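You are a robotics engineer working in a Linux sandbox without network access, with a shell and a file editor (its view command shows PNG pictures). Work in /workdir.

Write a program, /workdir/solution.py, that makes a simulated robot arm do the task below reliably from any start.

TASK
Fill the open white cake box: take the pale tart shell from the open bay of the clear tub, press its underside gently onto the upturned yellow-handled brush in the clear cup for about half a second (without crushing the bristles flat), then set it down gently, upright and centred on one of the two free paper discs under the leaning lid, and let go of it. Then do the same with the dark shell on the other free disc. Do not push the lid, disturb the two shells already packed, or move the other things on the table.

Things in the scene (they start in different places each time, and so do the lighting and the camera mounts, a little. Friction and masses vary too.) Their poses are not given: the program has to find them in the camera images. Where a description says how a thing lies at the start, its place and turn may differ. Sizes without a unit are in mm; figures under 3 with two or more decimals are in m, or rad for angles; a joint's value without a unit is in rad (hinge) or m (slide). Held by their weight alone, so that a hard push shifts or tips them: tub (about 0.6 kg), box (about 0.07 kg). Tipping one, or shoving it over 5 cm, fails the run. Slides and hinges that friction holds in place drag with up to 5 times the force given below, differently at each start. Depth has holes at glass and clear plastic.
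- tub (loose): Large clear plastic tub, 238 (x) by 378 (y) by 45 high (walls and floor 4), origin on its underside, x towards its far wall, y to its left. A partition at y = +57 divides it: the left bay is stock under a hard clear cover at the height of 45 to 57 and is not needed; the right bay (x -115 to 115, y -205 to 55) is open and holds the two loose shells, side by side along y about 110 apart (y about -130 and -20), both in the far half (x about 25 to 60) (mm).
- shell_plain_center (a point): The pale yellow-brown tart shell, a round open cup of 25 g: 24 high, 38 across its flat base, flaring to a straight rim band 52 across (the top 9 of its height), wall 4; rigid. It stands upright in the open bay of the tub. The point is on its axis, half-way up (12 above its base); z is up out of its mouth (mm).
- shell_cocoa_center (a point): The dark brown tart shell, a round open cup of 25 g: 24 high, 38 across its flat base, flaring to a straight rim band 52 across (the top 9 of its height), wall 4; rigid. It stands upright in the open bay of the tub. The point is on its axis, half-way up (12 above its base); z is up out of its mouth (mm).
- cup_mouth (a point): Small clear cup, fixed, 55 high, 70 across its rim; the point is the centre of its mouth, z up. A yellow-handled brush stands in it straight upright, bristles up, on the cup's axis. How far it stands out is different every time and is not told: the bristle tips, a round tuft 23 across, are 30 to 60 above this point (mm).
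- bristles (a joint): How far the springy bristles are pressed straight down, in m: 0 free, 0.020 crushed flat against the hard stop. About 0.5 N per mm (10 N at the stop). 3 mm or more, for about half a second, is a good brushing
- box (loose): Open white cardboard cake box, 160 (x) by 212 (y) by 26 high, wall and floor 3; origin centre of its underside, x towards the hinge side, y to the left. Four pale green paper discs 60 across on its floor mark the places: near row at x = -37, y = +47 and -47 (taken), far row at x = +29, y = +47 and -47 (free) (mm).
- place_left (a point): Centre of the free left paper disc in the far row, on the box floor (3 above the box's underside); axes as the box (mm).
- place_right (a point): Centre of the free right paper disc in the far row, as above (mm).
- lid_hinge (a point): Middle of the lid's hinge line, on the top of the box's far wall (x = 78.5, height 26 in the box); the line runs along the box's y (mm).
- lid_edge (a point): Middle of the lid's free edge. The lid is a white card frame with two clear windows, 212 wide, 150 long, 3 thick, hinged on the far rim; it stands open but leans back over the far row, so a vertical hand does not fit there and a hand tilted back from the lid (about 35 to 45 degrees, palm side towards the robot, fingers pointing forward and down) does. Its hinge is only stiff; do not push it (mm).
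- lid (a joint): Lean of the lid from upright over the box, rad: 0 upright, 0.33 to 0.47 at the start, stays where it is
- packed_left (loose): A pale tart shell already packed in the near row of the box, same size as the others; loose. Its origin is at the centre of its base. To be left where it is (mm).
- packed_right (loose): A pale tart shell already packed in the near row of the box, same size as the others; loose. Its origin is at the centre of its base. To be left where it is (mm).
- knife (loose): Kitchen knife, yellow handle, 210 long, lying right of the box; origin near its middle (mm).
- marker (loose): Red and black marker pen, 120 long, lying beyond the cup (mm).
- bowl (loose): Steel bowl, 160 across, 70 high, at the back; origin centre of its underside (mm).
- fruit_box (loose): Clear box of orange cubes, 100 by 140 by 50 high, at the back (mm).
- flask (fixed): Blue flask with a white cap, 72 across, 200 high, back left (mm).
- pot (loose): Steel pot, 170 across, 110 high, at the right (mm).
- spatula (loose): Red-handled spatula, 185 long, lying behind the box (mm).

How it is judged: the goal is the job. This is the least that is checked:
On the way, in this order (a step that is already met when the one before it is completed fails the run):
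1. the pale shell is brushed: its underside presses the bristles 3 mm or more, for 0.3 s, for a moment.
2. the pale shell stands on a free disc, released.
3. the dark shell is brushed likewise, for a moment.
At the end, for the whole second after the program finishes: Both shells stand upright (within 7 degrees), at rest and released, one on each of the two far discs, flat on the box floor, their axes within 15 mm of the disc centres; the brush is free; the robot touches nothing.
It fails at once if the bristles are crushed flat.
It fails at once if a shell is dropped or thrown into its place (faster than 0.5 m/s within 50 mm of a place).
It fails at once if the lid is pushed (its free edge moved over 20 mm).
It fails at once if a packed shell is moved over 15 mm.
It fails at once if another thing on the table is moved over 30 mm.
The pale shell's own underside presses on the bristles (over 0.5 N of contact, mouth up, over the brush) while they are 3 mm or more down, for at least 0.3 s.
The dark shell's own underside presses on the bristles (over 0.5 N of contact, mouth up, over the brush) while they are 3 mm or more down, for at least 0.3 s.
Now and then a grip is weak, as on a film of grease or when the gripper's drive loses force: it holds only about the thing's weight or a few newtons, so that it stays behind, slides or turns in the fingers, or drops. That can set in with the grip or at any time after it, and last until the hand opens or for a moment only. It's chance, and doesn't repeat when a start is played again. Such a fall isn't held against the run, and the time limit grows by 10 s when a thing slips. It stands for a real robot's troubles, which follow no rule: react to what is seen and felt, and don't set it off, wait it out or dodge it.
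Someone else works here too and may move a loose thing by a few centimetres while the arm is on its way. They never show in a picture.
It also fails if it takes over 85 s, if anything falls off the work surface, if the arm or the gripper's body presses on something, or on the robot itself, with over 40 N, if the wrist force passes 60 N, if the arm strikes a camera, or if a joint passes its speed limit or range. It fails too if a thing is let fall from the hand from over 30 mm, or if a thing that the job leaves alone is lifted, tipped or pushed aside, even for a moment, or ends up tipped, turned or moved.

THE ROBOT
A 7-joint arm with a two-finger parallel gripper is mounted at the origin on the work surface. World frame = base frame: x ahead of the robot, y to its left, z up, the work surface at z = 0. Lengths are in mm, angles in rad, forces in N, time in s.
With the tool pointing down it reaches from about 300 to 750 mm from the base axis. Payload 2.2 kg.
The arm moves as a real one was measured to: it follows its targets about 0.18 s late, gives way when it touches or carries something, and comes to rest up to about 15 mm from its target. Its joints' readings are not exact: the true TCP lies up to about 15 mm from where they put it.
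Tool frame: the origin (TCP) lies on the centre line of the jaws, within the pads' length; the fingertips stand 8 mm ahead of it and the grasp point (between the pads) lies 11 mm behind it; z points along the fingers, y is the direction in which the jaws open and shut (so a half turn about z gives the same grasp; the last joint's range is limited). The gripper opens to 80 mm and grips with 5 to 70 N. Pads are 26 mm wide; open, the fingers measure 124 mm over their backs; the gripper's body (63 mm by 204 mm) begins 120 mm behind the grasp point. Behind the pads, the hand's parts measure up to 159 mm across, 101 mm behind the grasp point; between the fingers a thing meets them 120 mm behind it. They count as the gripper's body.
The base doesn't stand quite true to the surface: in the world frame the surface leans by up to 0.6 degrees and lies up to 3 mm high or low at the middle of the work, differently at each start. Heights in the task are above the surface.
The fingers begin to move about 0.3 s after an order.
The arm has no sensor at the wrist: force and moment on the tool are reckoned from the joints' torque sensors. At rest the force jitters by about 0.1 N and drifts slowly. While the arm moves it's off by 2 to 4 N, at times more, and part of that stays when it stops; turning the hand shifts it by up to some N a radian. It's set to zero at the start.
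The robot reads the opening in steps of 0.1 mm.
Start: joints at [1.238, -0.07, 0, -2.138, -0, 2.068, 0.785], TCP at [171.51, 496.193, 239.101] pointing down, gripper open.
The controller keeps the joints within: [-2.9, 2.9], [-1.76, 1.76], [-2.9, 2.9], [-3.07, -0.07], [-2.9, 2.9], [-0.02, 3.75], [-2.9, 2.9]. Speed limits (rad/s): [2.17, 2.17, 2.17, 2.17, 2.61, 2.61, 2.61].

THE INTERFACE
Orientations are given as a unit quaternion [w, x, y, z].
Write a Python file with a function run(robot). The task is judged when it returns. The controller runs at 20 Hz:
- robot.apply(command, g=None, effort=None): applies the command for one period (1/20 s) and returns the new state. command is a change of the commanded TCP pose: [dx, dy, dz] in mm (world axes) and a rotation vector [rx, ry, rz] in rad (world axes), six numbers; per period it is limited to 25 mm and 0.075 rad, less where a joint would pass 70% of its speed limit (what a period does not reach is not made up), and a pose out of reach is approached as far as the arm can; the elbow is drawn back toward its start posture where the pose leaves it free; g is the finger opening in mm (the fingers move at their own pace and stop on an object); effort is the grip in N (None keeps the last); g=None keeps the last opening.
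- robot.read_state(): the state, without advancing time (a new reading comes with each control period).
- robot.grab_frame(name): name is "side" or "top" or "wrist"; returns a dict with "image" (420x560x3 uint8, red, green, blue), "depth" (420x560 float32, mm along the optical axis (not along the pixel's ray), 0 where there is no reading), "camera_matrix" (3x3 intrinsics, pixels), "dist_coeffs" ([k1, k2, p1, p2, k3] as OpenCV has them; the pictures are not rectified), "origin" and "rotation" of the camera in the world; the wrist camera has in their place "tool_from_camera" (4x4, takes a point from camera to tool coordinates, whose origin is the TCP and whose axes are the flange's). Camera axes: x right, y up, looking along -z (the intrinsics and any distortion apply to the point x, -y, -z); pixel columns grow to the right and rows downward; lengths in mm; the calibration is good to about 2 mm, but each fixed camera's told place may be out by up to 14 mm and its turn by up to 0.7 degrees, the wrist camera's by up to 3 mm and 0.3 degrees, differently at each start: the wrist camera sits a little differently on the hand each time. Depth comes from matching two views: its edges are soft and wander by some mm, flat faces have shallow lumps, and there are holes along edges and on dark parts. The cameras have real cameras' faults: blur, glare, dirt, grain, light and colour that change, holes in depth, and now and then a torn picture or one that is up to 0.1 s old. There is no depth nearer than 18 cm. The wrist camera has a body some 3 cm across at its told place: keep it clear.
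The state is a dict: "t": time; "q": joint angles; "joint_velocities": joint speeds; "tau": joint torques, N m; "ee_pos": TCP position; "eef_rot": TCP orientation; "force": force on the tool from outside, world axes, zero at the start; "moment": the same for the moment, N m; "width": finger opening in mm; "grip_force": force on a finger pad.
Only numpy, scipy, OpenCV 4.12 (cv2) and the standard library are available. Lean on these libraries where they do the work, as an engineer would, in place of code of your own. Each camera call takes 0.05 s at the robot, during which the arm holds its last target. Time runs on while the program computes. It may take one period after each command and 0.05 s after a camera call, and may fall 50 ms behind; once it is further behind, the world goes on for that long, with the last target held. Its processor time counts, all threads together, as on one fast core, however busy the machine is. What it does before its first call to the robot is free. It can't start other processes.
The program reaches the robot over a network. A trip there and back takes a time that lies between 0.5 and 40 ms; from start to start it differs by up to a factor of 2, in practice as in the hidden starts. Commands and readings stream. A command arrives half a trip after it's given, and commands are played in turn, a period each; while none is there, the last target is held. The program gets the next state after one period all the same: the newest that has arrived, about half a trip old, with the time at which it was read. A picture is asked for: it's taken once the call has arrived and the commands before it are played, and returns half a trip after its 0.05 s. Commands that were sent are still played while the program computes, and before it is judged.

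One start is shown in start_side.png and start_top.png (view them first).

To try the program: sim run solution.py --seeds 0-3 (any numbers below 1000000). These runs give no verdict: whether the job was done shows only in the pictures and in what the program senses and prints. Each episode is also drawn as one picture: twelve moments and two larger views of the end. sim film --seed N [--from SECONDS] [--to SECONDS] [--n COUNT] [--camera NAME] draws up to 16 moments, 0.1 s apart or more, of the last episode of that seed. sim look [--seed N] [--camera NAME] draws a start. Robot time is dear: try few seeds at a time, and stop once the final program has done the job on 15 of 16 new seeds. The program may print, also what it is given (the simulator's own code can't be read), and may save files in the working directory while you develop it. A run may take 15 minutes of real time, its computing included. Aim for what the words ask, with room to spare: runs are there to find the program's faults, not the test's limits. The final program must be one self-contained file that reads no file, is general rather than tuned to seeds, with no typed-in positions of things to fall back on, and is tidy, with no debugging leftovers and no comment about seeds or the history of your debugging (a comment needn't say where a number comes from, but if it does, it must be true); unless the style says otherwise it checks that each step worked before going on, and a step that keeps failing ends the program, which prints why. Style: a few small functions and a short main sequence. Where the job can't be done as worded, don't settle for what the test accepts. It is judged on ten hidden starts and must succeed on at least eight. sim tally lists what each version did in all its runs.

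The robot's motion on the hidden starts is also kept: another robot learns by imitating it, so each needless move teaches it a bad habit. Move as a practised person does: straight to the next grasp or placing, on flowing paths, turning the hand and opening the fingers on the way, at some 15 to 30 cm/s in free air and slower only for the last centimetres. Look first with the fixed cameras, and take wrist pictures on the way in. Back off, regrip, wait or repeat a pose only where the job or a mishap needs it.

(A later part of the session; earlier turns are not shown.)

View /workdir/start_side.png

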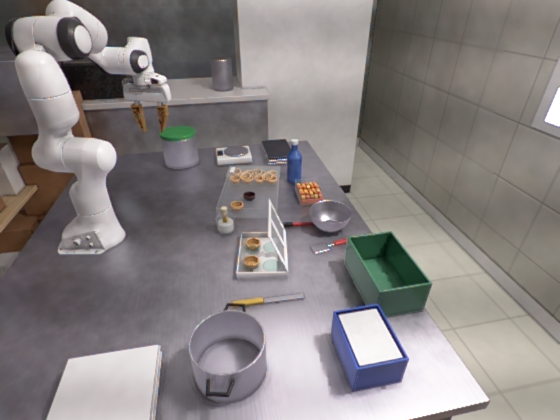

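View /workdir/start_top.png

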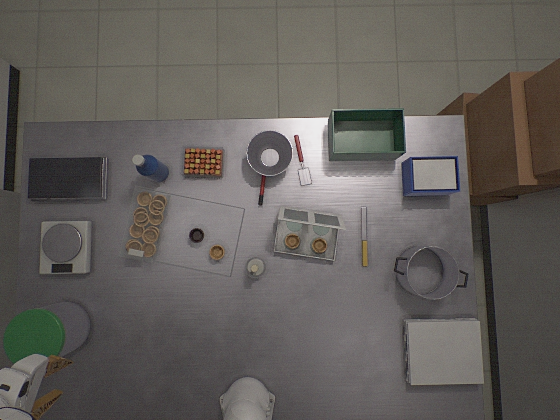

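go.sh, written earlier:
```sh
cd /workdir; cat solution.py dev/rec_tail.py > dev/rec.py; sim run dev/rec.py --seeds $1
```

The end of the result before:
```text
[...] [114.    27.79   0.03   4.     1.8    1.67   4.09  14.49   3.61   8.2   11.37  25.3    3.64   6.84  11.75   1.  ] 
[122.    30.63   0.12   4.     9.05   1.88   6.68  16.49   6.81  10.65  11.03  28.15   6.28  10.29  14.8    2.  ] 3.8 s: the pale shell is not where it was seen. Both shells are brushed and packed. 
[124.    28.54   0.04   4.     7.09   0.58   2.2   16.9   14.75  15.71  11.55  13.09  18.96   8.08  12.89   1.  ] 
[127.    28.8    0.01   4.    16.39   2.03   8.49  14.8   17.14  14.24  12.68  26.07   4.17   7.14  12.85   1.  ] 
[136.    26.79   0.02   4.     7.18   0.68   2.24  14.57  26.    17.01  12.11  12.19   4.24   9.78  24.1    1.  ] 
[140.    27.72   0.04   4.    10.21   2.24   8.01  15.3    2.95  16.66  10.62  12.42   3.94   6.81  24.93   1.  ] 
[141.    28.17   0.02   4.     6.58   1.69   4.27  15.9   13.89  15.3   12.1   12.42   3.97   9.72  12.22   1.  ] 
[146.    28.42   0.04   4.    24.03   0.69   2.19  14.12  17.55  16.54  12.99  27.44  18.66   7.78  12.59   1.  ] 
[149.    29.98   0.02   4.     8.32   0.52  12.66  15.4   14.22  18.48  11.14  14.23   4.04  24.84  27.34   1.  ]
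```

```bash
cd /workdir; cat > dev/t15.py <<'E'
import sys;sys.path[:0]=['.','dev']
from solution import *
import t5,kin
from t11 import Ws
from multiprocessing import Pool
np.set_printoptions(suppress=True,linewidth=200,precision=2)
st=np.r_[171.5,496.2,239.1,1.238,0]
def one(a):
    sh,var,m=a;t5.W=Ws[m];f,tl,out,back,sl,dz=var
    G=grasp_pose(np.r_[sh,4],bearing(sh)+np.interp(np.hypot(*sh),(400,680),np.radians((sl,32))));H=shifted(G,89,back)
    way=[]
    if f: v=st+f*(H-st);v[4]*=tl;v[:2]*=1+out/np.hypot(*v[:2]);v[2]+=dz;way=[(v,220,0)]
    o=t5.sim(way+[(H,220,0),(backed_off(G,34),130,3),(G,60,20)])
    return max(abs(x[0][2]) for x in o),min(x[1].min() for x in o)
shs=[(r*np.cos(b),r*np.sin(b)) for r in (420,460,500,560) for b in np.radians((6,18,30,42))]
with Pool(4) as P:
  for var in [(0,0,0,56,60,0),(0,0,0,30,60,0),(0,0,0,56,75,0),(0,0,0,56,45,0),(.7,0,0,56,60,0),(.7,0,40,56,60,0),(.7,0,40,30,60,0),(.6,0,40,30,70,-25),(.8,0.3,50,30,60,0),(.5,0,60,30,60,-40)]:
    for m in (0,1):
      R=np.array(P.map(one,[(np.array(s),var,m) for s in shs]));print(var,m,R[:,0].round(1),R[:,1].min().round(2))
E
OMP_NUM_THREADS=1 OPENBLAS_NUM_THREADS=1 python3 dev/t15.py; python3 - <<'E'
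import sys;sys.path[:0]=['/workdir','/workdir/dev']
from show import *
import glob,os
for d in glob.glob('data/r*'):
    S=steps(d[6:]);Q=np.array([x['s']['q'] for x in S]);print(d,Q[:100,2].min().round(2),Q[:,2].min().round(2),Q[:,3].min().round(2),S[Q[:,3].argmin()]['s']['t'])
E
```

```text
(0, 0, 0, 56, 60, 0) 0 [1.7 1.7 1.7 1.7 1.9 1.9 1.8 1.8 2.  2.  2.  1.  2.1 1.3 0.8 0.6] 0.04
(0, 0, 0, 56, 60, 0) 1 [1.7 1.7 1.7 1.7 1.9 1.9 1.8 1.8 2.  2.  2.  1.  2.1 1.2 0.8 0.6] 0.04
(0, 0, 0, 30, 60, 0) 0 [1.7 1.7 1.7 1.7 1.9 1.9 1.8 1.1 2.  2.  1.1 0.8 2.1 0.9 0.7 0.5] 0.06
(0, 0, 0, 30, 60, 0) 1 [1.7 1.7 1.7 1.7 1.9 1.9 1.8 1.1 2.  2.  1.1 0.8 2.1 0.9 0.7 0.5] 0.06
(0, 0, 0, 56, 75, 0) 0 [1.8 1.8 1.8 1.  1.9 1.9 1.2 1.  2.  2.  1.1 0.8 2.1 1.  0.8 0.6] 0.11
(0, 0, 0, 56, 75, 0) 1 [1.8 1.8 1.3 1.  1.9 1.9 1.1 1.  2.  2.  1.1 0.8 2.1 1.  0.8 0.6] 0.11
(0, 0, 0, 56, 45, 0) 0 [1.7 1.7 1.7 1.7 1.8 1.8 1.8 1.8 1.9 1.9 1.9 1.9 2.1 2.1 1.  0.7] -0.04
(0, 0, 0, 56, 45, 0) 1 [1.7 1.7 1.7 1.7 1.8 1.8 1.8 1.8 1.9 1.9 1.9 1.9 2.1 2.1 1.  0.7] -0.04
(0.7, 0, 0, 56, 60, 0) 0 [1.7 1.7 1.7 1.7 1.9 1.8 1.8 0.9 2.  1.1 0.9 0.7 0.8 0.7 0.5 0.4] 0.15
(0.7, 0, 0, 56, 60, 0) 1 [1.7 1.7 1.7 1.3 1.9 1.8 1.3 0.9 2.  1.  0.9 0.7 0.8 0.7 0.5 0.4] 0.15
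(0.7, 0, 40, 56, 60, 0) 0 [1.7 1.7 1.7 0.9 1.8 1.8 0.9 0.7 1.1 0.9 0.7 0.6 0.7 0.5 0.4 0.3] 0.18
(0.7, 0, 40, 56, 60, 0) 1 [1.7 1.7 1.7 0.9 1.8 1.8 0.9 0.7 1.1 0.9 0.7 0.6 0.7 0.5 0.4 0.3] 0.18
(0.7, 0, 40, 30, 60, 0) 0 [1.7 1.7 1.2 0.9 1.8 1.1 0.8 0.6 1.  0.7 0.6 0.5 0.6 0.4 0.3 0.2] 0.2
(0.7, 0, 40, 30, 60, 0) 1 [1.7 1.7 1.2 0.8 1.8 1.  0.8 0.6 0.9 0.7 0.6 0.5 0.5 0.4 0.3 0.2] 0.2
(0.6, 0, 40, 30, 70, -25) 0 [1.8 1.2 0.9 0.7 1.2 0.9 0.7 0.6 0.9 0.7 0.6 0.4 0.6 0.4 0.3 0.2] 0.23
(0.6, 0, 40, 30, 70, -25) 1 [1.8 1.2 0.9 0.7 1.1 0.9 0.7 0.6 0.9 0.7 0.6 0.4 0.6 0.4 0.3 0.2] 0.23
(0.8, 0.3, 50, 30, 60, 0) 0 [1.7 1.7 1.1 0.8 1.8 0.9 0.7 0.6 0.8 0.7 0.5 0.4 0.5 0.4 0.3 0.2] 0.22
(0.8, 0.3, 50, 30, 60, 0) 1 [1.7 1.7 1.  0.8 1.8 0.9 0.7 0.6 0.8 0.7 0.5 0.4 0.5 0.4 0.3 0.2] 0.22
(0.5, 0, 60, 30, 60, -40) 0 [1.7 1.7 1.  0.7 1.8 1.  0.7 0.6 1.  0.7 0.6 0.4 0.6 0.4 0.3 0.2] 0.16
(0.5, 0, 60, 30, 60, -40) 1 [1.7 1.7 1.  0.7 1.8 1.  0.7 0.6 1.  0.7 0.6 0.4 0.6 0.4 0.3 0.2] 0.16
data/r52336 -1.22 -1.22 -2.87 10.2333
data/r52128 -0.84 -0.84 -3.0 24.8083
data/r52588 -0.98 -0.98 -2.92 17.275
data/r54184 -0.51 -0.51 -2.9 7.4333
data/r51610 -0.27 -0.4 -2.96 1.925
```

```bash
cd /workdir; python3 - <<'E'
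import sys;sys.path[:0]=['.','dev']
from ed import edit
edit(("np.radians((60, 32))","np.radians((70, 32))"),("304.0, 288.0","304.0, 300.0"),(" - choice[1] / 1000"," - choice[1] / 2000"),("cramp(poses) / 30","cramp(poses) / 25"),
("less_slant=0.2)","less_slant=0.25)"),
("travel(arm, scene, name, above(105), look, look_within=120)","if arm.lead[4] == 0:\n        swing_in(arm, above(95)())\n    travel(arm, scene, name, above(95), look, look_within=120)"),
("(0, 30, 60, 100)], 18","(0, 30, 60, 95)], 18"),
('''def pick(arm''','''def swing_in(arm, goal):
    """The first part of the way from the start: round the base with the hand still upright.

    Tilting early would fold the arm up and make the shoulder swing round."""
    via = arm.lead + 0.6 * (goal - arm.lead)
    via = np.r_[via[:3] + 40 * ahead(bearing(via)) - 20 * UP, via[3], 0]
    arm.move(lambda: via, FAST)


def pick(arm'''))
edit(("(80,106))>65","(80,106))>78"),("uniform(-68,68),g.uniform(-155,0)","uniform(-63,63),g.uniform(-142,-10)"),("all(400<","all(420<"),("or a[7]<9 ","or a[7]<10 "),fn='dev/mock.py')
E
OMP_NUM_THREADS=1 OPENBLAS_NUM_THREADS=1 python3 dev/mock.py 160
```

```text
seed T margin joint t q3 q6 | lid tub brush packed | times | lines
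[[  0.    25.69   0.02   4.     1.99   0.3    2.22   5.27   1.43  10.2    8.62   9.62   3.1    4.94  11.35   1.  ]
 [  7.95  26.     0.06   4.     6.01   0.35   2.27  13.65   3.2   13.3    9.72  11.88   3.77   7.14  11.85   1.  ]
 [ 79.5   27.75   0.16   4.     7.74   0.5    4.98  15.69  15.44  16.3   11.34  12.89  12.34   8.23  24.3    1.  ]
 [151.05  29.16   0.42   4.    23.22   1.78  19.46  16.76  28.93  18.5   12.77  26.51  19.36  23.2   26.27   1.  ]
 [159.    30.95   0.54   4.    24.15   2.54  26.38  17.72  37.35  21.4   13.11  27.81  22.18  24.2   28.32   2.  ]]
q3>1.7 0.05625 [ 5.  5.  5.  5.  5. 14. 14. 15. 26.]
[44.   30.95  0.42  4.   10.7   0.37 22.03 11.38 26.06 18.17 12.2  16.44 22.18 11.83 28.32  2.  ] 4.3 s: the pale shell is not where it was seen. Both shells are brushed and packed. 
[45.   26.62  0.06  4.   22.52  1.86  4.67  5.27 14.03 16.56  9.54 14.96  4.47  7.61 23.84  1.  ] 
[52.   29.57  0.16  4.   10.68  0.75  2.47 13.16  2.74 17.17 13.11 15.57  7.92 11.57 26.89  2.  ] 3.7 s: the pale shell is not where it was seen. Both shells are brushed and packed. 
[71.   29.21  0.1   4.   12.24  0.8   2.42 15.18 31.76 15.46 11.52 14.7  21.44  9.39 26.58  2.  ] 3.7 s: the pale shell is not where it was seen. Both shells are brushed and packed. 
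[103.    27.95   0.05   4.    23.75   0.6   11.1    9.34  12.57  17.02  12.74  10.18  18.13   7.38  11.89   1.  ] 
[113.    27.51   0.06   4.    23.07   0.46  23.99   8.14  15.23  16.39  10.77  11.15  18.     8.21  12.56   1.  ] 
[122.    30.47   0.2    4.     9.22   0.83   2.52  15.94  15.36  18.33  11.9   15.07   6.95  10.36  27.78   2.  ] 3.8 s: the pale shell is not where it was seen. Both shells are brushed and packed. 
[127.    28.04   0.02   4.    16.07   1.88  13.59  14.59  14.4   17.1   12.25  12.29   4.07   7.38  12.89   1.  ] 
[146.    28.32   0.04   4.    23.93   0.59  12.04  14.26  16.71  17.15  11.91  27.34  18.7    8.01  12.82   1.  ]
```

```bash
cd /workdir; python3 - <<'E'
import sys;sys.path[:0]=['.','dev']
from ed import edit
edit(('''    if not arm.wait(above(65), lambda: shell.last is not None, 1.5, look):
''','''    vantages = above(65), lambda: shifted(above(95)(), 10, 35)      # the second sees what the fingers hide
    if not any(arm.wait(vantage, lambda: shell.last is not None, 1.0, look) for vantage in vantages):
'''),
('''    for via in vias:
''','''    for via in vias:
        via[3] += min(cramp(via[None]) / 60, 0.5)
'''),("    return [vias[best]] if best else []","    return [vias[best]] if best else []"))
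E
sed -n '/^def detour/,/^# ---/p' solution.py; OMP_NUM_THREADS=1 OPENBLAS_NUM_THREADS=1 python3 dev/mock.py 160; sh dev/go.sh 17,1,2,3 | grep -v drawn
```

```text
def detour(obstacles, hand, start, end, margin=32):
    """No waypoint if the straight way is free, else the one that lengthens it least."""
    left = np.cross(UP, unit((end - start)[:3] + 1e-6))
    vias = [start + f * (end - start) + np.r_[side * left + rise * UP, 0, 0]
            for f, side, rise in product((0.5, 0.2, 0.8), (0, -50, 50, -100, 100, -160), (0, 30, 60, 100))]
    vias.sort(key=lambda via: round(np.linalg.norm((via - start)[:3]) + np.linalg.norm((end - via)[:3]), 3))
    at_ends, shortfalls = clearance(obstacles, hand, np.array([start, end]), margin), []
    for via in vias:
        via[3] += min(cramp(via[None]) / 60, 0.5)
        poses = np.vstack([np.linspace(start, via, 10), np.linspace(via, end, 10)])
        wanted = np.min([room + 0.15 * np.linalg.norm(poses[:, :3] - pose[:3], axis=1)
                         for room, pose in zip(at_ends, (start, end))], axis=0)
        shortfalls.append(np.max(np.minimum(wanted, margin) - clearance(obstacles, hand, poses, margin))
                          + max(0.0, cramp(poses) - cramp(poses[[0, -1]])) / 2)
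        if shortfalls[-1] < 4:
            break
    best = int(np.argmin(shortfalls))
    return [vias[best]] if best else []


# ---------------------------------------------------------------- moving
seed T margin joint t q3 q6 | lid tub brush packed | times | lines
[[  0.    25.69   0.04   4.     1.99   0.3    2.22   8.14   1.37  10.2    8.77   3.64   3.1    4.94  11.35   1.  ]
 [  7.95  26.     0.07   4.     6.01   0.35   2.27  13.94   3.2   13.28   9.82  11.88   3.77   7.14  11.88   1.  ]
 [ 79.5   27.74   0.17   4.     7.5    0.5    4.81  15.68  15.46  16.24  11.34  12.89   6.13   8.23  24.32   1.  ]
 [151.05  29.     0.43   4.    22.91   1.78  19.28  16.76  28.93  18.36  12.77  26.51  19.36  23.27  26.24   1.  ]
 [159.    29.48   0.54   4.    24.25   2.54  26.38  17.72  37.35  20.32  13.    27.81  21.27  23.97  26.84   1.  ]]
q3>1.7 0.05625 [ 5.  5.  5.  5.  5. 14. 14. 14. 26.]
[45.   26.72  0.06  4.   22.62  1.86  4.67  8.22 14.03 16.56  9.58  3.64  4.47  7.61 23.94  1.  ] 
[113.    27.51   0.07   4.    23.12   0.43  23.99   8.14  15.23  16.39  10.77  11.15  18.     8.21  12.56   1.  ] 
[127.    28.14   0.04   4.    10.43   1.88  13.59  14.59  14.4   17.1   12.11  12.29   4.07   7.38  25.4    1.  ] 
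seed 17: ran (30.95 s, 0.28 s of it while the program computed)
  peaks (forces smoothed over 0.04 s; joint_speed as a share of its limit): {'wrist_N': 4.4, 'joint_speed': 0.67}
  printed:
    Both shells are brushed and packed.
    REC 51610 frames 22 margin 0.16 j4 maxerr 28 off [[1, -1, 3], [0, -1, 2]]
seed 1: ran (28.99 s, 0.3 s of it while the program computed)
  peaks (forces smoothed over 0.04 s; joint_speed as a share of its limit): {'wrist_N': 3.77, 'joint_speed': 0.69}
  printed:
    Both shells are brushed and packed.
    REC 52546 frames 23 margin 0.34 j4 maxerr 25 off [[1, 0, 1], [0, 0, 1]]
seed 2: ran (29.3 s, 0.27 s of it while the program computed)
  peaks (forces smoothed over 0.04 s; joint_speed as a share of its limit): {'wrist_N': 5.12, 'joint_speed': 0.68}
  printed:
    Both shells are brushed and packed.
    REC 51774 frames 23 margin 0.10 j4 maxerr 17 off [[0, -2, 1], [0, -5, 0]]
seed 3: ran (30.01 s, 0.3 s of it while the program computed)
  peaks (forces smoothed over 0.04 s; joint_speed as a share of its limit): {'wrist_N': 4.23, 'joint_speed': 0.69}
  printed:
    Both shells are brushed and packed.
    REC 53514 frames 20 margin 0.29 j4 maxerr 21 off [[0, -1, 2], [0, -1, 1]]
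4 run
```

```bash
cd /workdir; cat data/r52546/ev.txt; python3 dev/show.py 51610; cp b.png c.png;  python3 dev/show.py 52546 9 11 20 22; ls -t pics | head -4
```

View /workdir/b.png

View /workdir/c.png

View /workdir/a.png

```text
0.36 [172 497 240] >> pick F[ 0.08  0.04 -0.12]
0.36 [172 497 240]    plan_grasp[-1] 1.3781554181761104 (10ms)
1.51 [318 364 161]    detour[-1] [] (2ms)
2.23 [412 237 113]    find_shell[0] None (8ms)
2.65 [438 196 109]    find_shell[1] None (8ms)
2.92 [452 183  90]    find_shell[2] [482.34 188.56   8.71] (19ms)
3.24 [463 182  76]    find_shell[3] [482.07 188.68   8.84] (20ms)
3.52 [476 175  64]    find_shell[4] [481.75 188.83   8.14] (19ms)
3.98 [480 178  54]    find_shell[5] [481.44 188.99   8.16] (16ms)
5.38 [485 192  31] >> brush_shell F[-0.38  0.22 -2.77]
5.38 [485 192  31]    plan_brushing[5] 0.5235987755982988 70 (19ms)
5.38 [485 192  31]    detour[5] [array([483.59397493, 104.84186231, 138.05657695,   0.950877 (8ms)
6.10 [494 108 132]    find_held[6] [-12.48  -2.22  15.45] [ 0.55  0.01 -0.84] (12ms)
6.10 [494 108 132]    find_brush[6] None (0ms)
6.38 [487  58 141]    find_held[7] [-12.33  -2.01  15.59] [ 0.54  0.01 -0.84] (8ms)
6.38 [487  58 141]    find_brush[7] [588.78 -15.88 106.22] (4ms)
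6.64 [488  28 141]    find_held[8] [-12.35  -2.09  15.63] [ 0.54  0.01 -0.84] (12ms)
6.64 [488  28 141]    find_brush[8] [589.12 -16.17 106.62] (4ms)
9.39 [594 -16 121] >> place F[-5.8  -0.33  1.07]
9.39 [594 -16 121]    detour[8] [array([ 5.24473264e+02, -1.54392121e+02,  1.93414907e+02,   (41ms)
10.72 [ 535 -225  157]    find_held[9] [-12.48  -1.94  15.45] [ 0.55 -0.   -0.83] (8ms)
10.72 [ 535 -225  157]    find_box[9] [ 589.51 -258.07    4.49    0.12] (44ms)
11.13 [ 548 -306  122]    find_held[10] [-12.28  -1.98  15.65] [ 0.54 -0.   -0.84] (8ms)
11.13 [ 548 -306  122]    find_box[10] [ 589.51 -255.57    4.24    0.12] (42ms)
11.60 [ 580 -301   93]    find_held[11] [-12.65  -2.37  15.62] [ 0.55  0.01 -0.83] (12ms)
11.60 [ 580 -301   93]    find_box[11] [ 592.01 -256.4     5.39    0.12] (36ms)
11.80 [ 594 -300   79] >> set_down F[-6.57 -0.5  -3.71]
13.50 [ 630 -301   31] >> leave_box F[-6.18  0.83 -0.54]
14.43 [ 608 -307   84]    find_shell[12] [ 627.19 -299.57    9.45] (11ms)
14.57 [ 593 -308   98] >> pick F[-4.69  0.87 -3.12]
14.57 [ 593 -308   98]    plan_grasp[12] 2.0536393579522225 (7ms)
14.57 [ 593 -308   98]    detour[12] [] (0ms)
16.49 [434  83 106]    find_shell[13] [390.38 192.61   4.46] (20ms)
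16.97 [403 155  98]    find_shell[14] [390.93 193.89   6.14] (20ms)
17.23 [394 162  69]    find_shell[15] [391.11 194.94   7.05] (16ms)
17.51 [397 174  57]    find_shell[16] [391.24 196.02   7.05] (23ms)
17.93 [398 183  54]    find_shell[17] [390.92 196.07   7.01] (20ms)
19.38 [394 197  30] >> brush_shell F[ 3.92  1.27 -3.22]
19.38 [394 197  30]    plan_brushing[17] 0.49632358138804017 0 (4ms)
19.38 [394 197  30]    detour[17] [array([551.69483104,  25.5810042 , 164.75941075,   0.807786 (12ms)
20.54 [511  69 136]    find_held[18] [-12.05  -2.45  16.64] [ 0.56  0.02 -0.83] (16ms)
22.64 [594 -17 123] >> place F[-5.48 -0.72  0.28]
22.64 [594 -17 123]    detour[18] [array([ 5.15153494e+02, -1.04490256e+02,  1.70728218e+02,   (16ms)
23.52 [ 527 -119  166]    find_held[19] [-11.31  -1.61  17.21] [ 0.53 -0.01 -0.85] (16ms)
23.52 [ 527 -119  166]    find_box[19] [ 588.68 -253.62    5.89    0.12] (36ms)
23.93 [ 533 -198  139]    find_held[20] [-11.42  -2.72  17.31] [ 0.53  0.02 -0.85] (12ms)
23.93 [ 533 -198  139]    find_box[20] [ 588.68 -253.62    5.32    0.09] (32ms)
24.36 [ 561 -208   98]    find_held[21] [-11.28  -2.1   17.18] [ 0.53  0.   -0.85] (9ms)
24.36 [ 561 -208   98]    find_box[21] [ 591.18 -253.62    5.4     0.1 ] (32ms)
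24.66 [ 580 -208   83] >> set_down F[-4.79  0.27 -2.4 ]
26.26 [ 617 -206   32] >> leave_box F[-5.17  1.31 -2.56]
27.18 [ 596 -211   84]    find_shell[22] [ 614.69 -204.39    9.37] (12ms)
film_23_17.png
film_23_3.png
film_23_2.png
film_23_1.png
```

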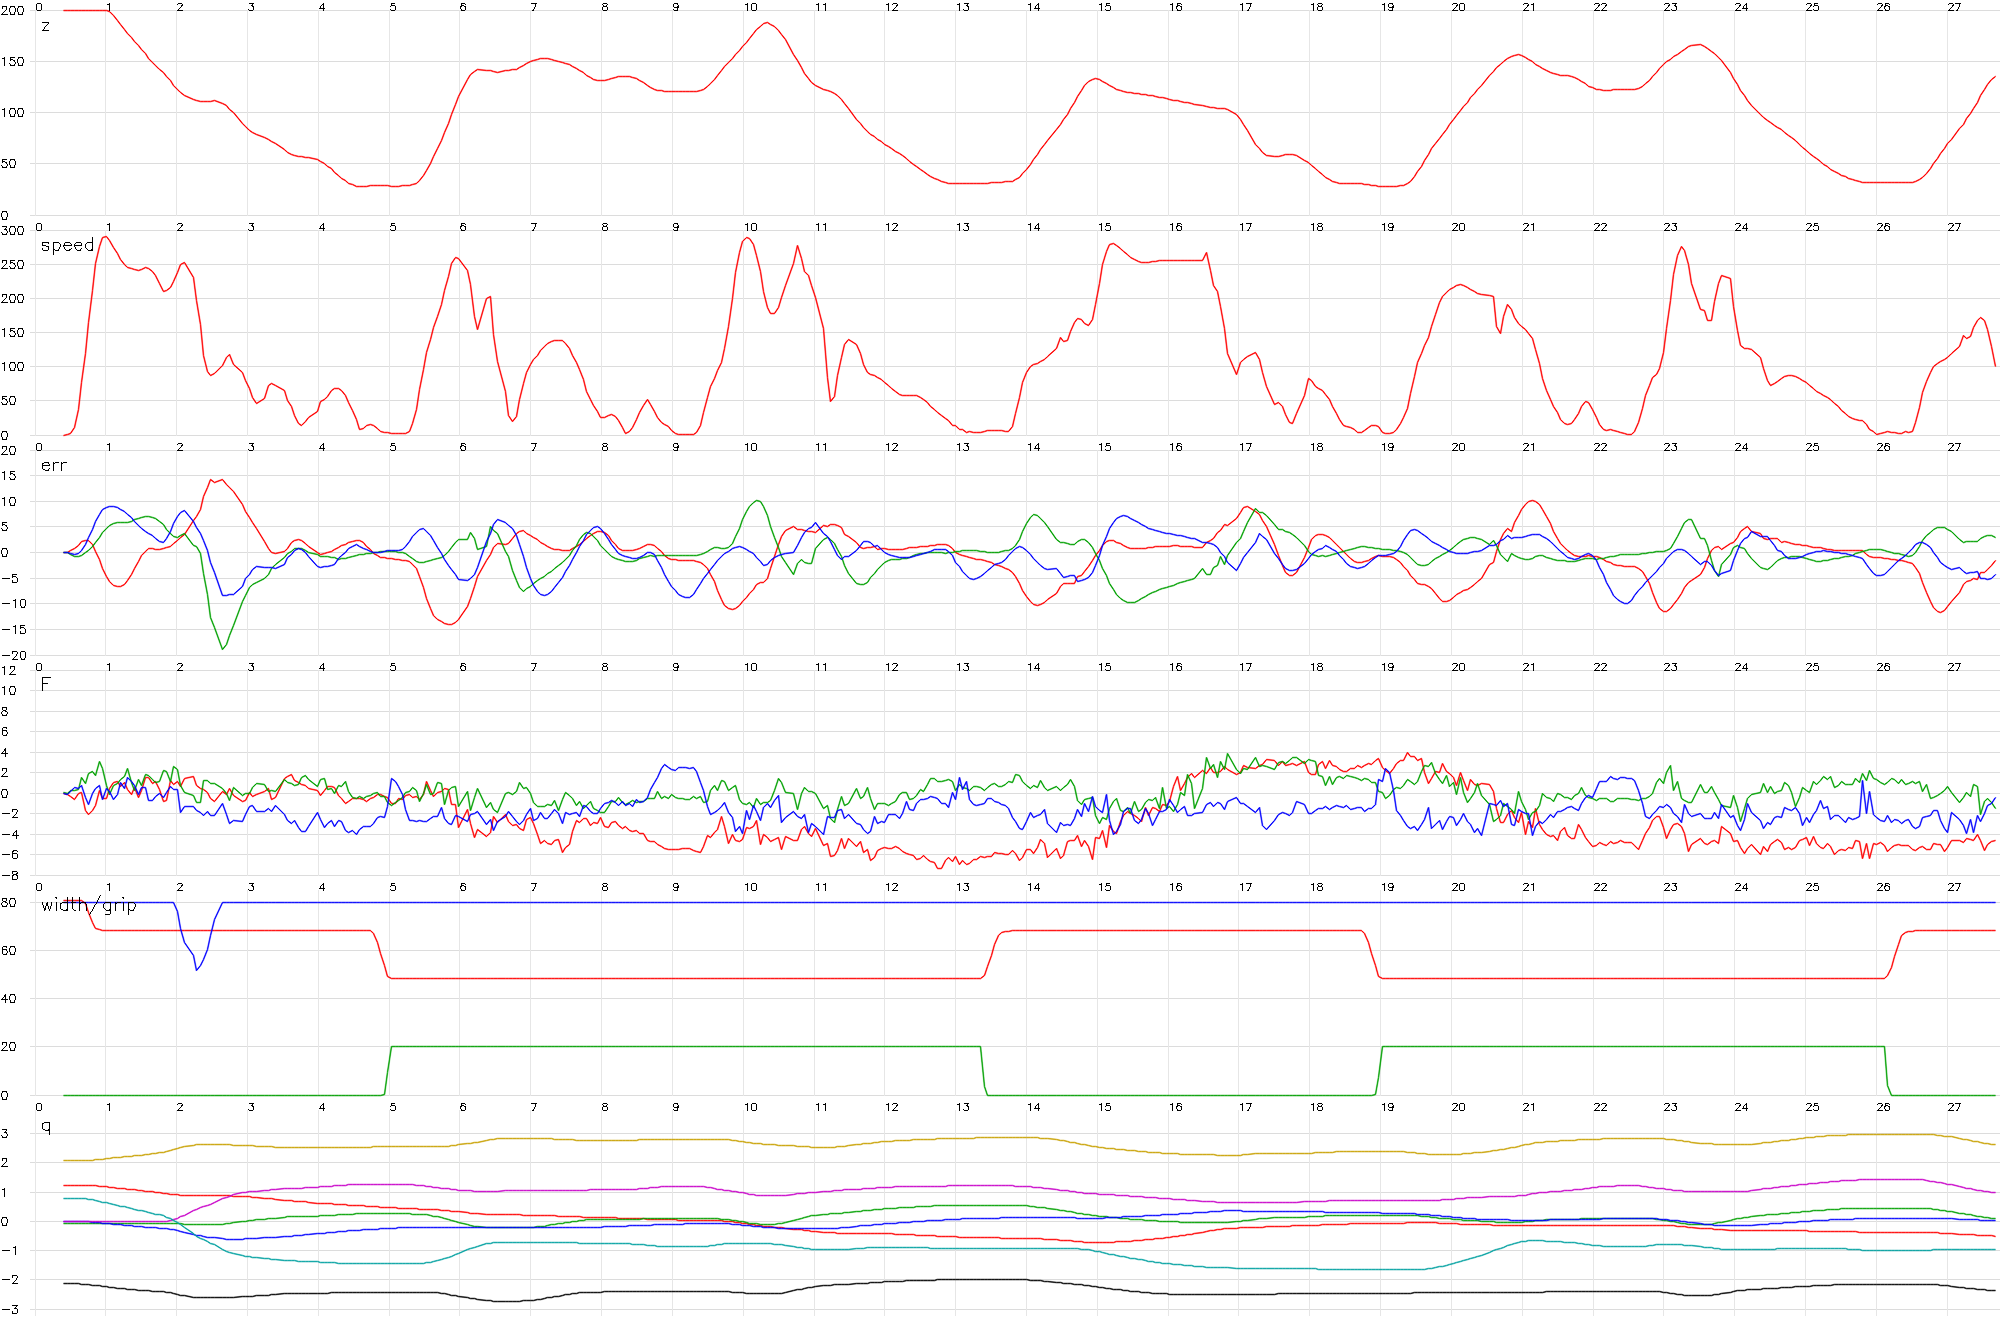

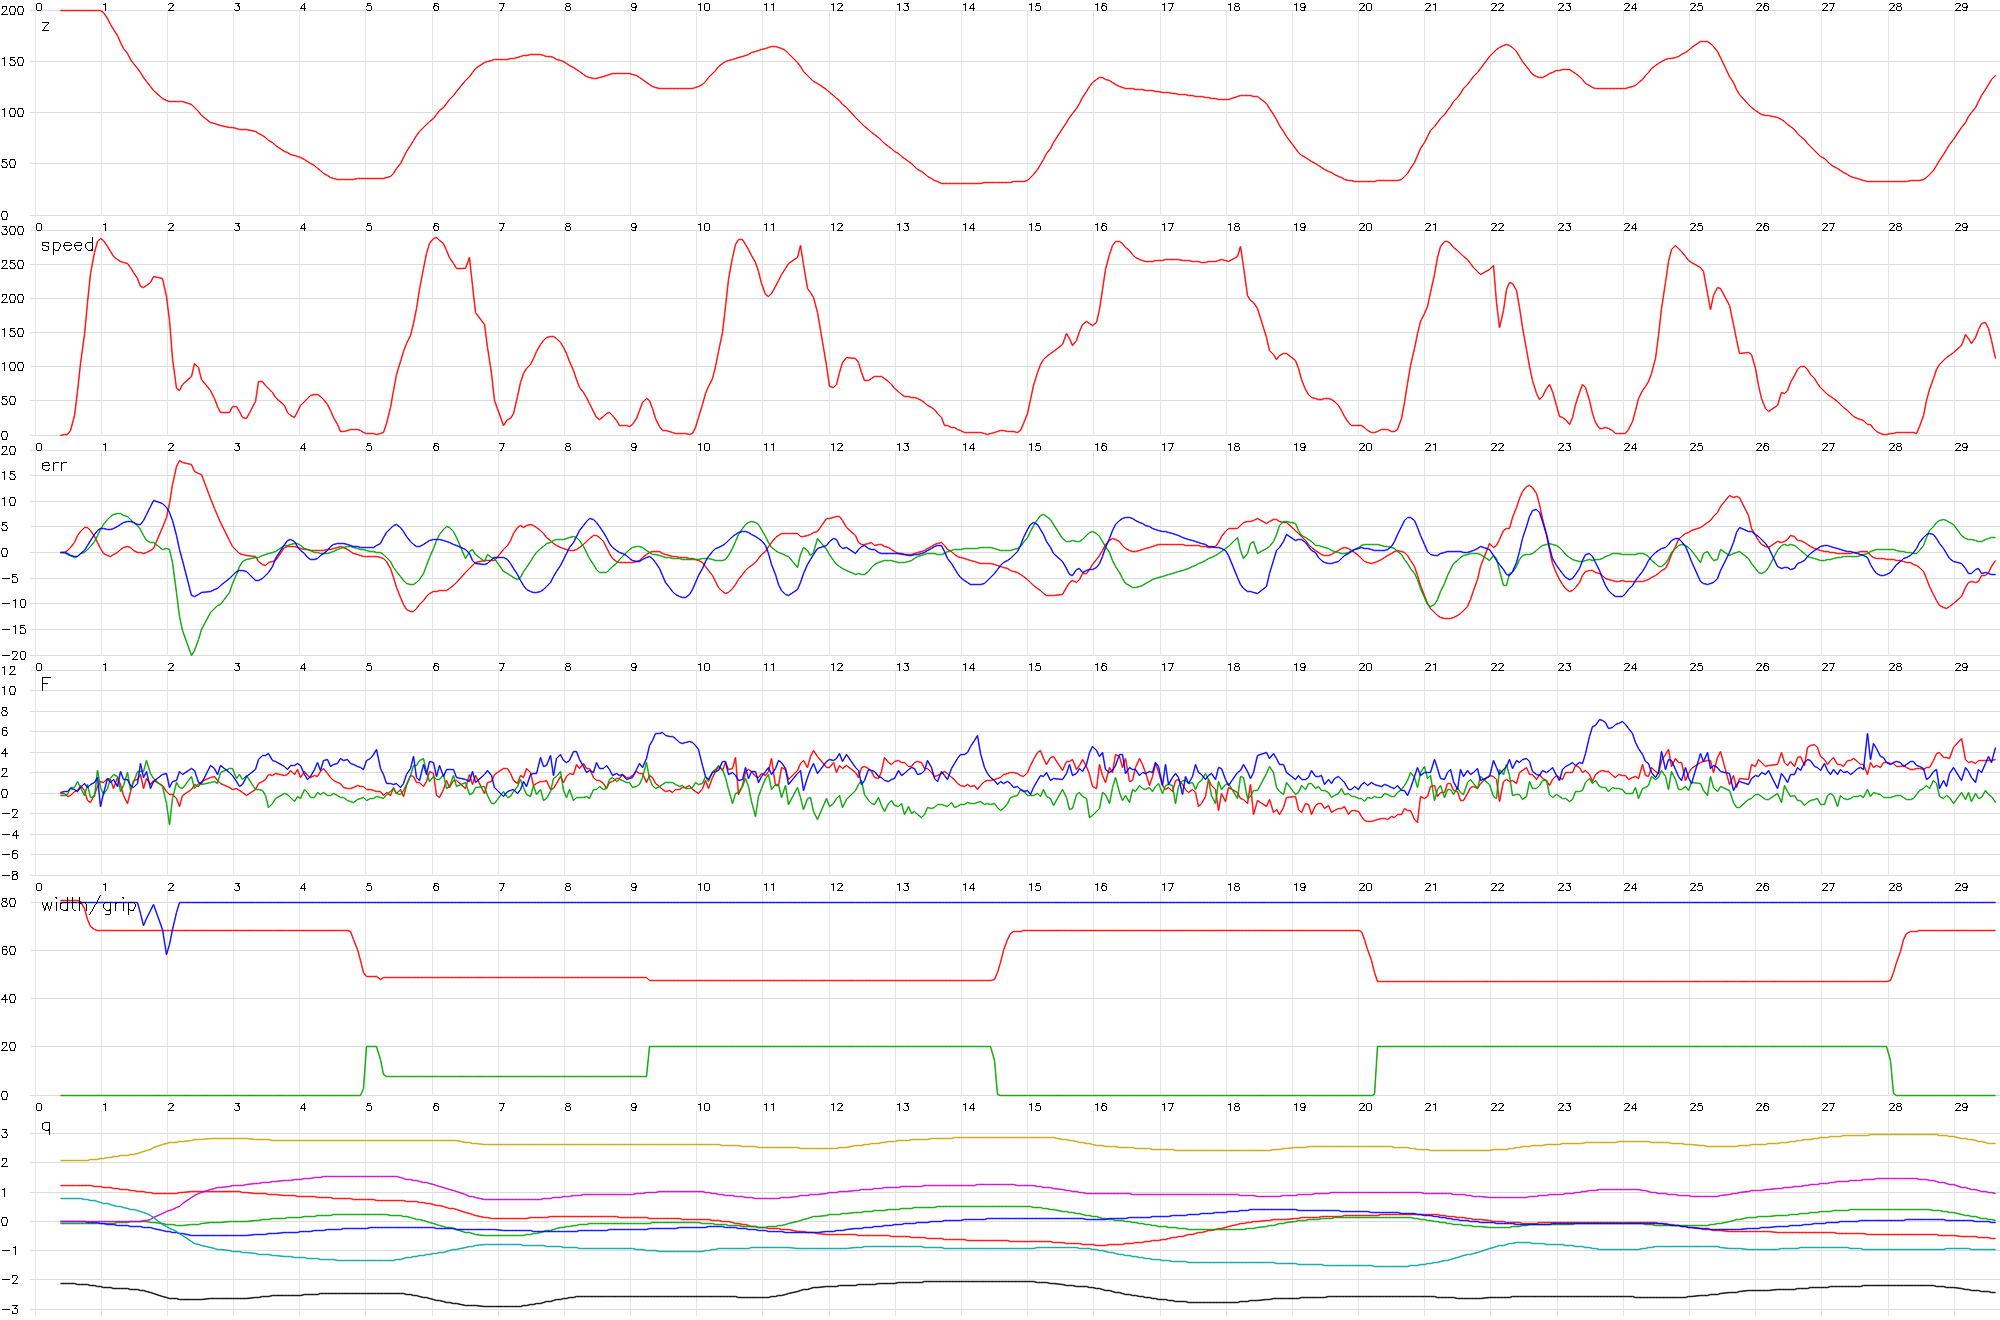

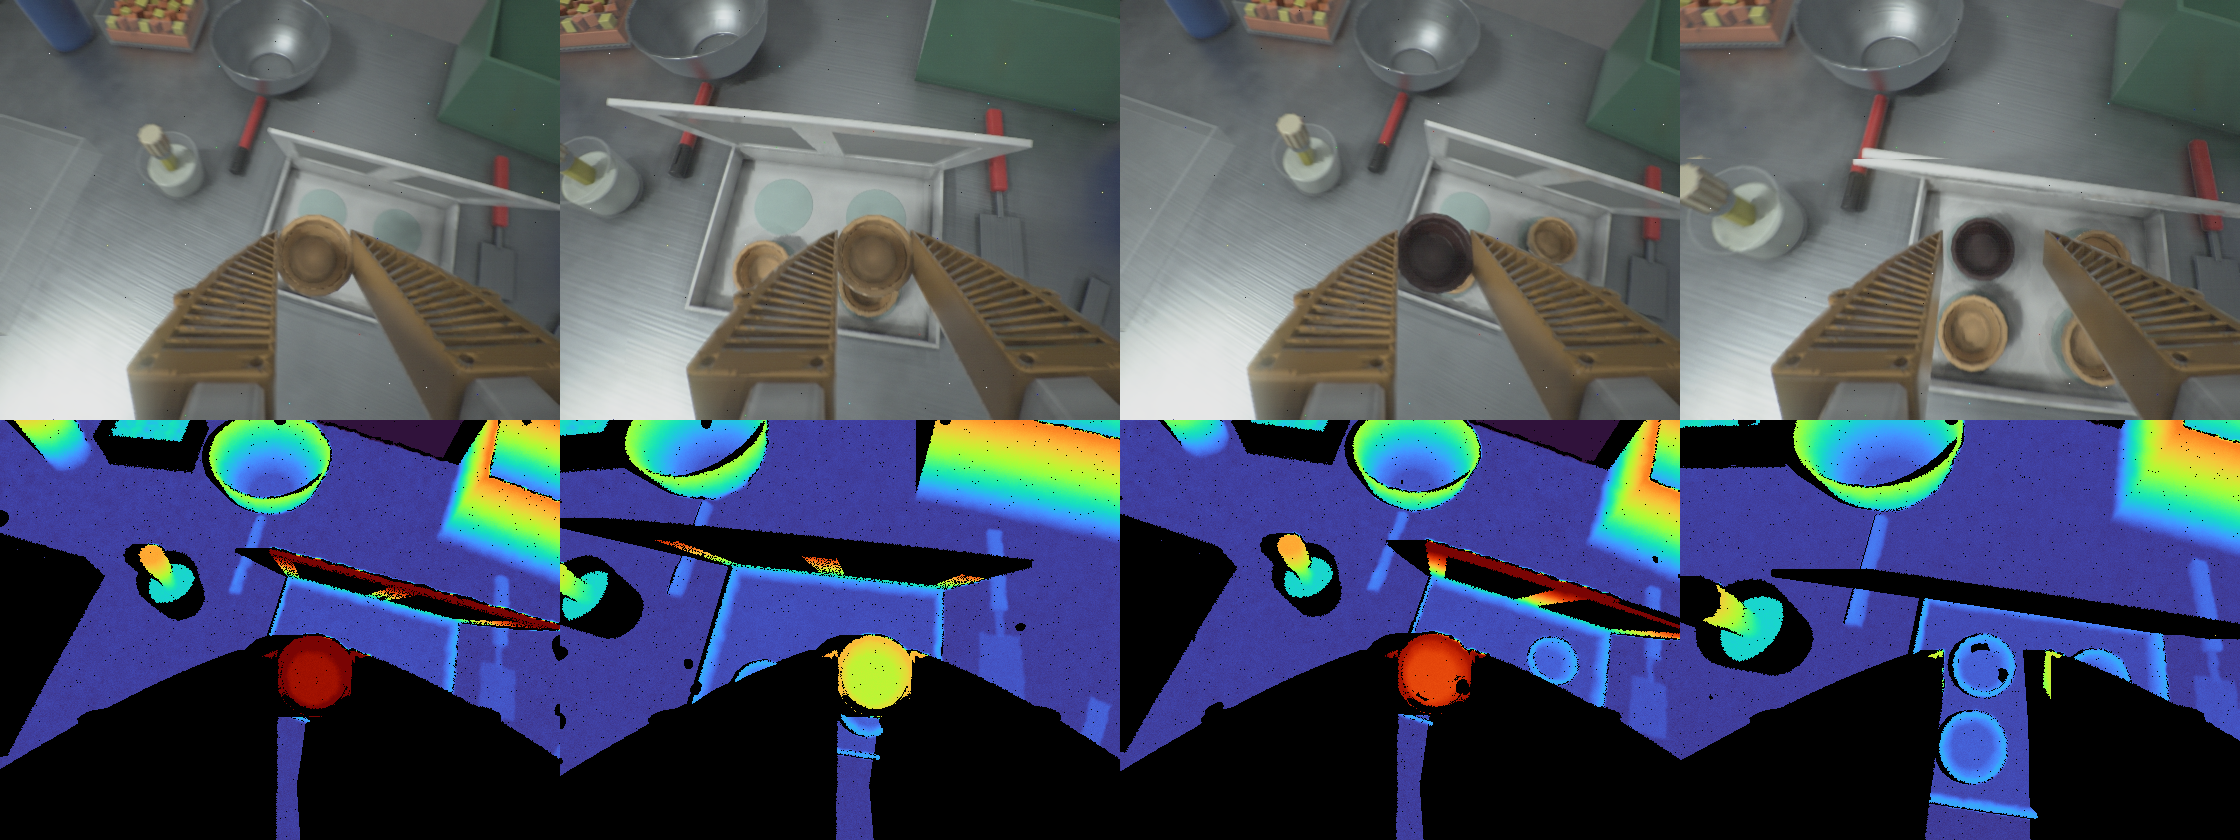

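```bash
cd /workdir; sim tally | tail -8; python3 - <<'E'
import sys;sys.path[:0]=['.','dev']
from ed import edit
edit(("SHELL_PROFILE =","EXIT = [(28, 24), (68, 58), (105, 88)]      # the empty hand can keep further from the lid\nSHELL_PROFILE ="),
("outside, halfway, above = (lambda spot=spot: lead_in(released, *spot) for spot in ENTRY)","above, halfway, outside = (lambda spot=spot: lead_in(released, *spot) for spot in EXIT)"),
("Backs out the way it came in, checking","Backs out from under the lid, checking"),
("via[3], 0]","via[3], 0.25 * TILT]"),("with the hand still upright","with the hand nearly upright"),
("arm.gap(arm.lead) < 10, 1.0","arm.gap(arm.lead) < 4, 0.8"))
E
cat > dev/inject_tail.py <<'E'

_run2=run
def run(robot):
    top=robot.grab_frame('top'); kind={52546:0,51774:1,53514:2,52588:3}.get(int(top['origin'][0]*100),int(top['origin'][1]*100)%4); st={}
    class R:
        read_state=staticmethod(robot.read_state); grab_frame=staticmethod(robot.grab_frame)
        @staticmethod
        def apply(c,g=None,e=None):
            a=_A['a']; last=[x for x in _L['ev'] if '>>' in x][-1]
            if 't' not in st and a.held is not None:
                if (kind==0 and 'brush_shell' in last and a.tcp[2]>60) or (kind==1 and 'place' in last and a.tcp[2]>140) or (kind==2 and 'brush_shell' in last and _L['ev'][-1].count('find_brush') and a.tcp[2]<145 and a.lead[2]<125) or (kind==3 and 'place' in last and a.tcp[2]<125 and a.tcp[1]<-200):
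                    st['t']=a.time; print('inject',kind,a.time,a.tcp.round())
            if 't' in st and a.time-st['t']<0.2: g=56
            return robot.apply(c,g,e)
    _run2(R)
E
cat solution.py dev/rec_tail.py dev/inject_tail.py > dev/inject.py; sim run dev/inject.py --seeds 0-3
```

```text
version 1, dev/probe.py: 4 runs, on seeds 0-3; peak wrist force 0 N, highest fall 0 mm, largest shift of a thing to be left alone 0 mm
version 2, dev/probe2.py: 1 runs, on seeds 0; peak wrist force 2 N, highest fall 0 mm, largest shift of a thing to be left alone 0 mm
version 3, dev/probe.py: 8 runs, on seeds 5-6,9,11,17-18,20,22; peak wrist force 0 N, highest fall 0 mm, largest shift of a thing to be left alone 0 mm
version 4, dev/rec.py: 1 runs, on seeds 0; peak wrist force 5 N, highest fall 0 mm, largest shift of a thing to be left alone 0 mm
version 5, dev/rec.py: 1 runs, on seeds 5; peak wrist force 5 N, highest fall 0 mm, largest shift of a thing to be left alone 0 mm
version 6, dev/rec.py: 4 runs, on seeds 5,11,17-18; peak wrist force 15 N, highest fall 0 mm, largest shift of a thing to be left alone 12 mm
version 7, dev/rec.py: 4 runs, on seeds 1-3,17; peak wrist force 5 N, highest fall 0 mm, largest shift of a thing to be left alone 0 mm
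The program as it stands hasn't run.
seed 0: ran (26.9 s, 0.33 s of it while the program computed)
  peaks (forces smoothed over 0.04 s; joint_speed as a share of its limit): {'wrist_N': 5.38, 'joint_speed': 0.68}
  printed:
    inject 3 10.9167 [ 423. -309.  125.]
    11.7 s: the shell slipped out of the fingers.
    Both shells are brushed and packed.
    REC 52588 frames 21 margin 0.08 j4 maxerr 20 off [[0, -1, 2]]
seed 1: ran (10.83 s, 0.29 s of it while the program computed)
  peaks (forces smoothed over 0.04 s; joint_speed as a share of its limit): {'wrist_N': 2.84, 'joint_speed': 0.67}
  printed:
    inject 0 5.7917 [493. 178.  65.]
    6.5 s: the shell slipped out of the fingers.
    Stopped: the pale shell is nowhere to be seen standing upright.
    REC 52546 frames 17 margin 0.24 j4 maxerr 20 off None
seed 2: ran (26.39 s, 0.29 s of it while the program computed)
  peaks (forces smoothed over 0.04 s; joint_speed as a share of its limit): {'wrist_N': 5.2, 'joint_speed': 0.65}
  printed:
    inject 1 10.1917 [ 470. -125.  143.]
    11.0 s: the shell slipped out of the fingers.
    16.7 s: the pale shell is not where it was seen.
    22.0 s: the pale shell is not where it was seen.
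    Stopped: the pale shell is nowhere to be seen standing upright.
    REC 51774 frames 50 margin 0.10 j4 maxerr 27 off None
seed 3: ran (42.65 s, 0.32 s of it while the program computed)
  peaks (forces smoothed over 0.04 s; joint_speed as a share of its limit): {'wrist_N': 3.97, 'joint_speed': 0.66}
  printed:
    inject 2 8.6167 [ 568. -137.  141.]
    11.1 s: the pale shell gave way instead of pressing the bristles.
    Both shells are brushed and packed.
    REC 53514 frames 26 margin 0.29 j4 maxerr 22 off [[0, -1, 1], [-2, -1, 2]]
seed 0 drawn, picture: /workdir/pics/film_27_0.png
seed 1 drawn, picture: /workdir/pics/film_27_1.png
seed 2 drawn, picture: /workdir/pics/film_27_2.png
seed 3 drawn, picture: /workdir/pics/film_27_3.png
4 run
```

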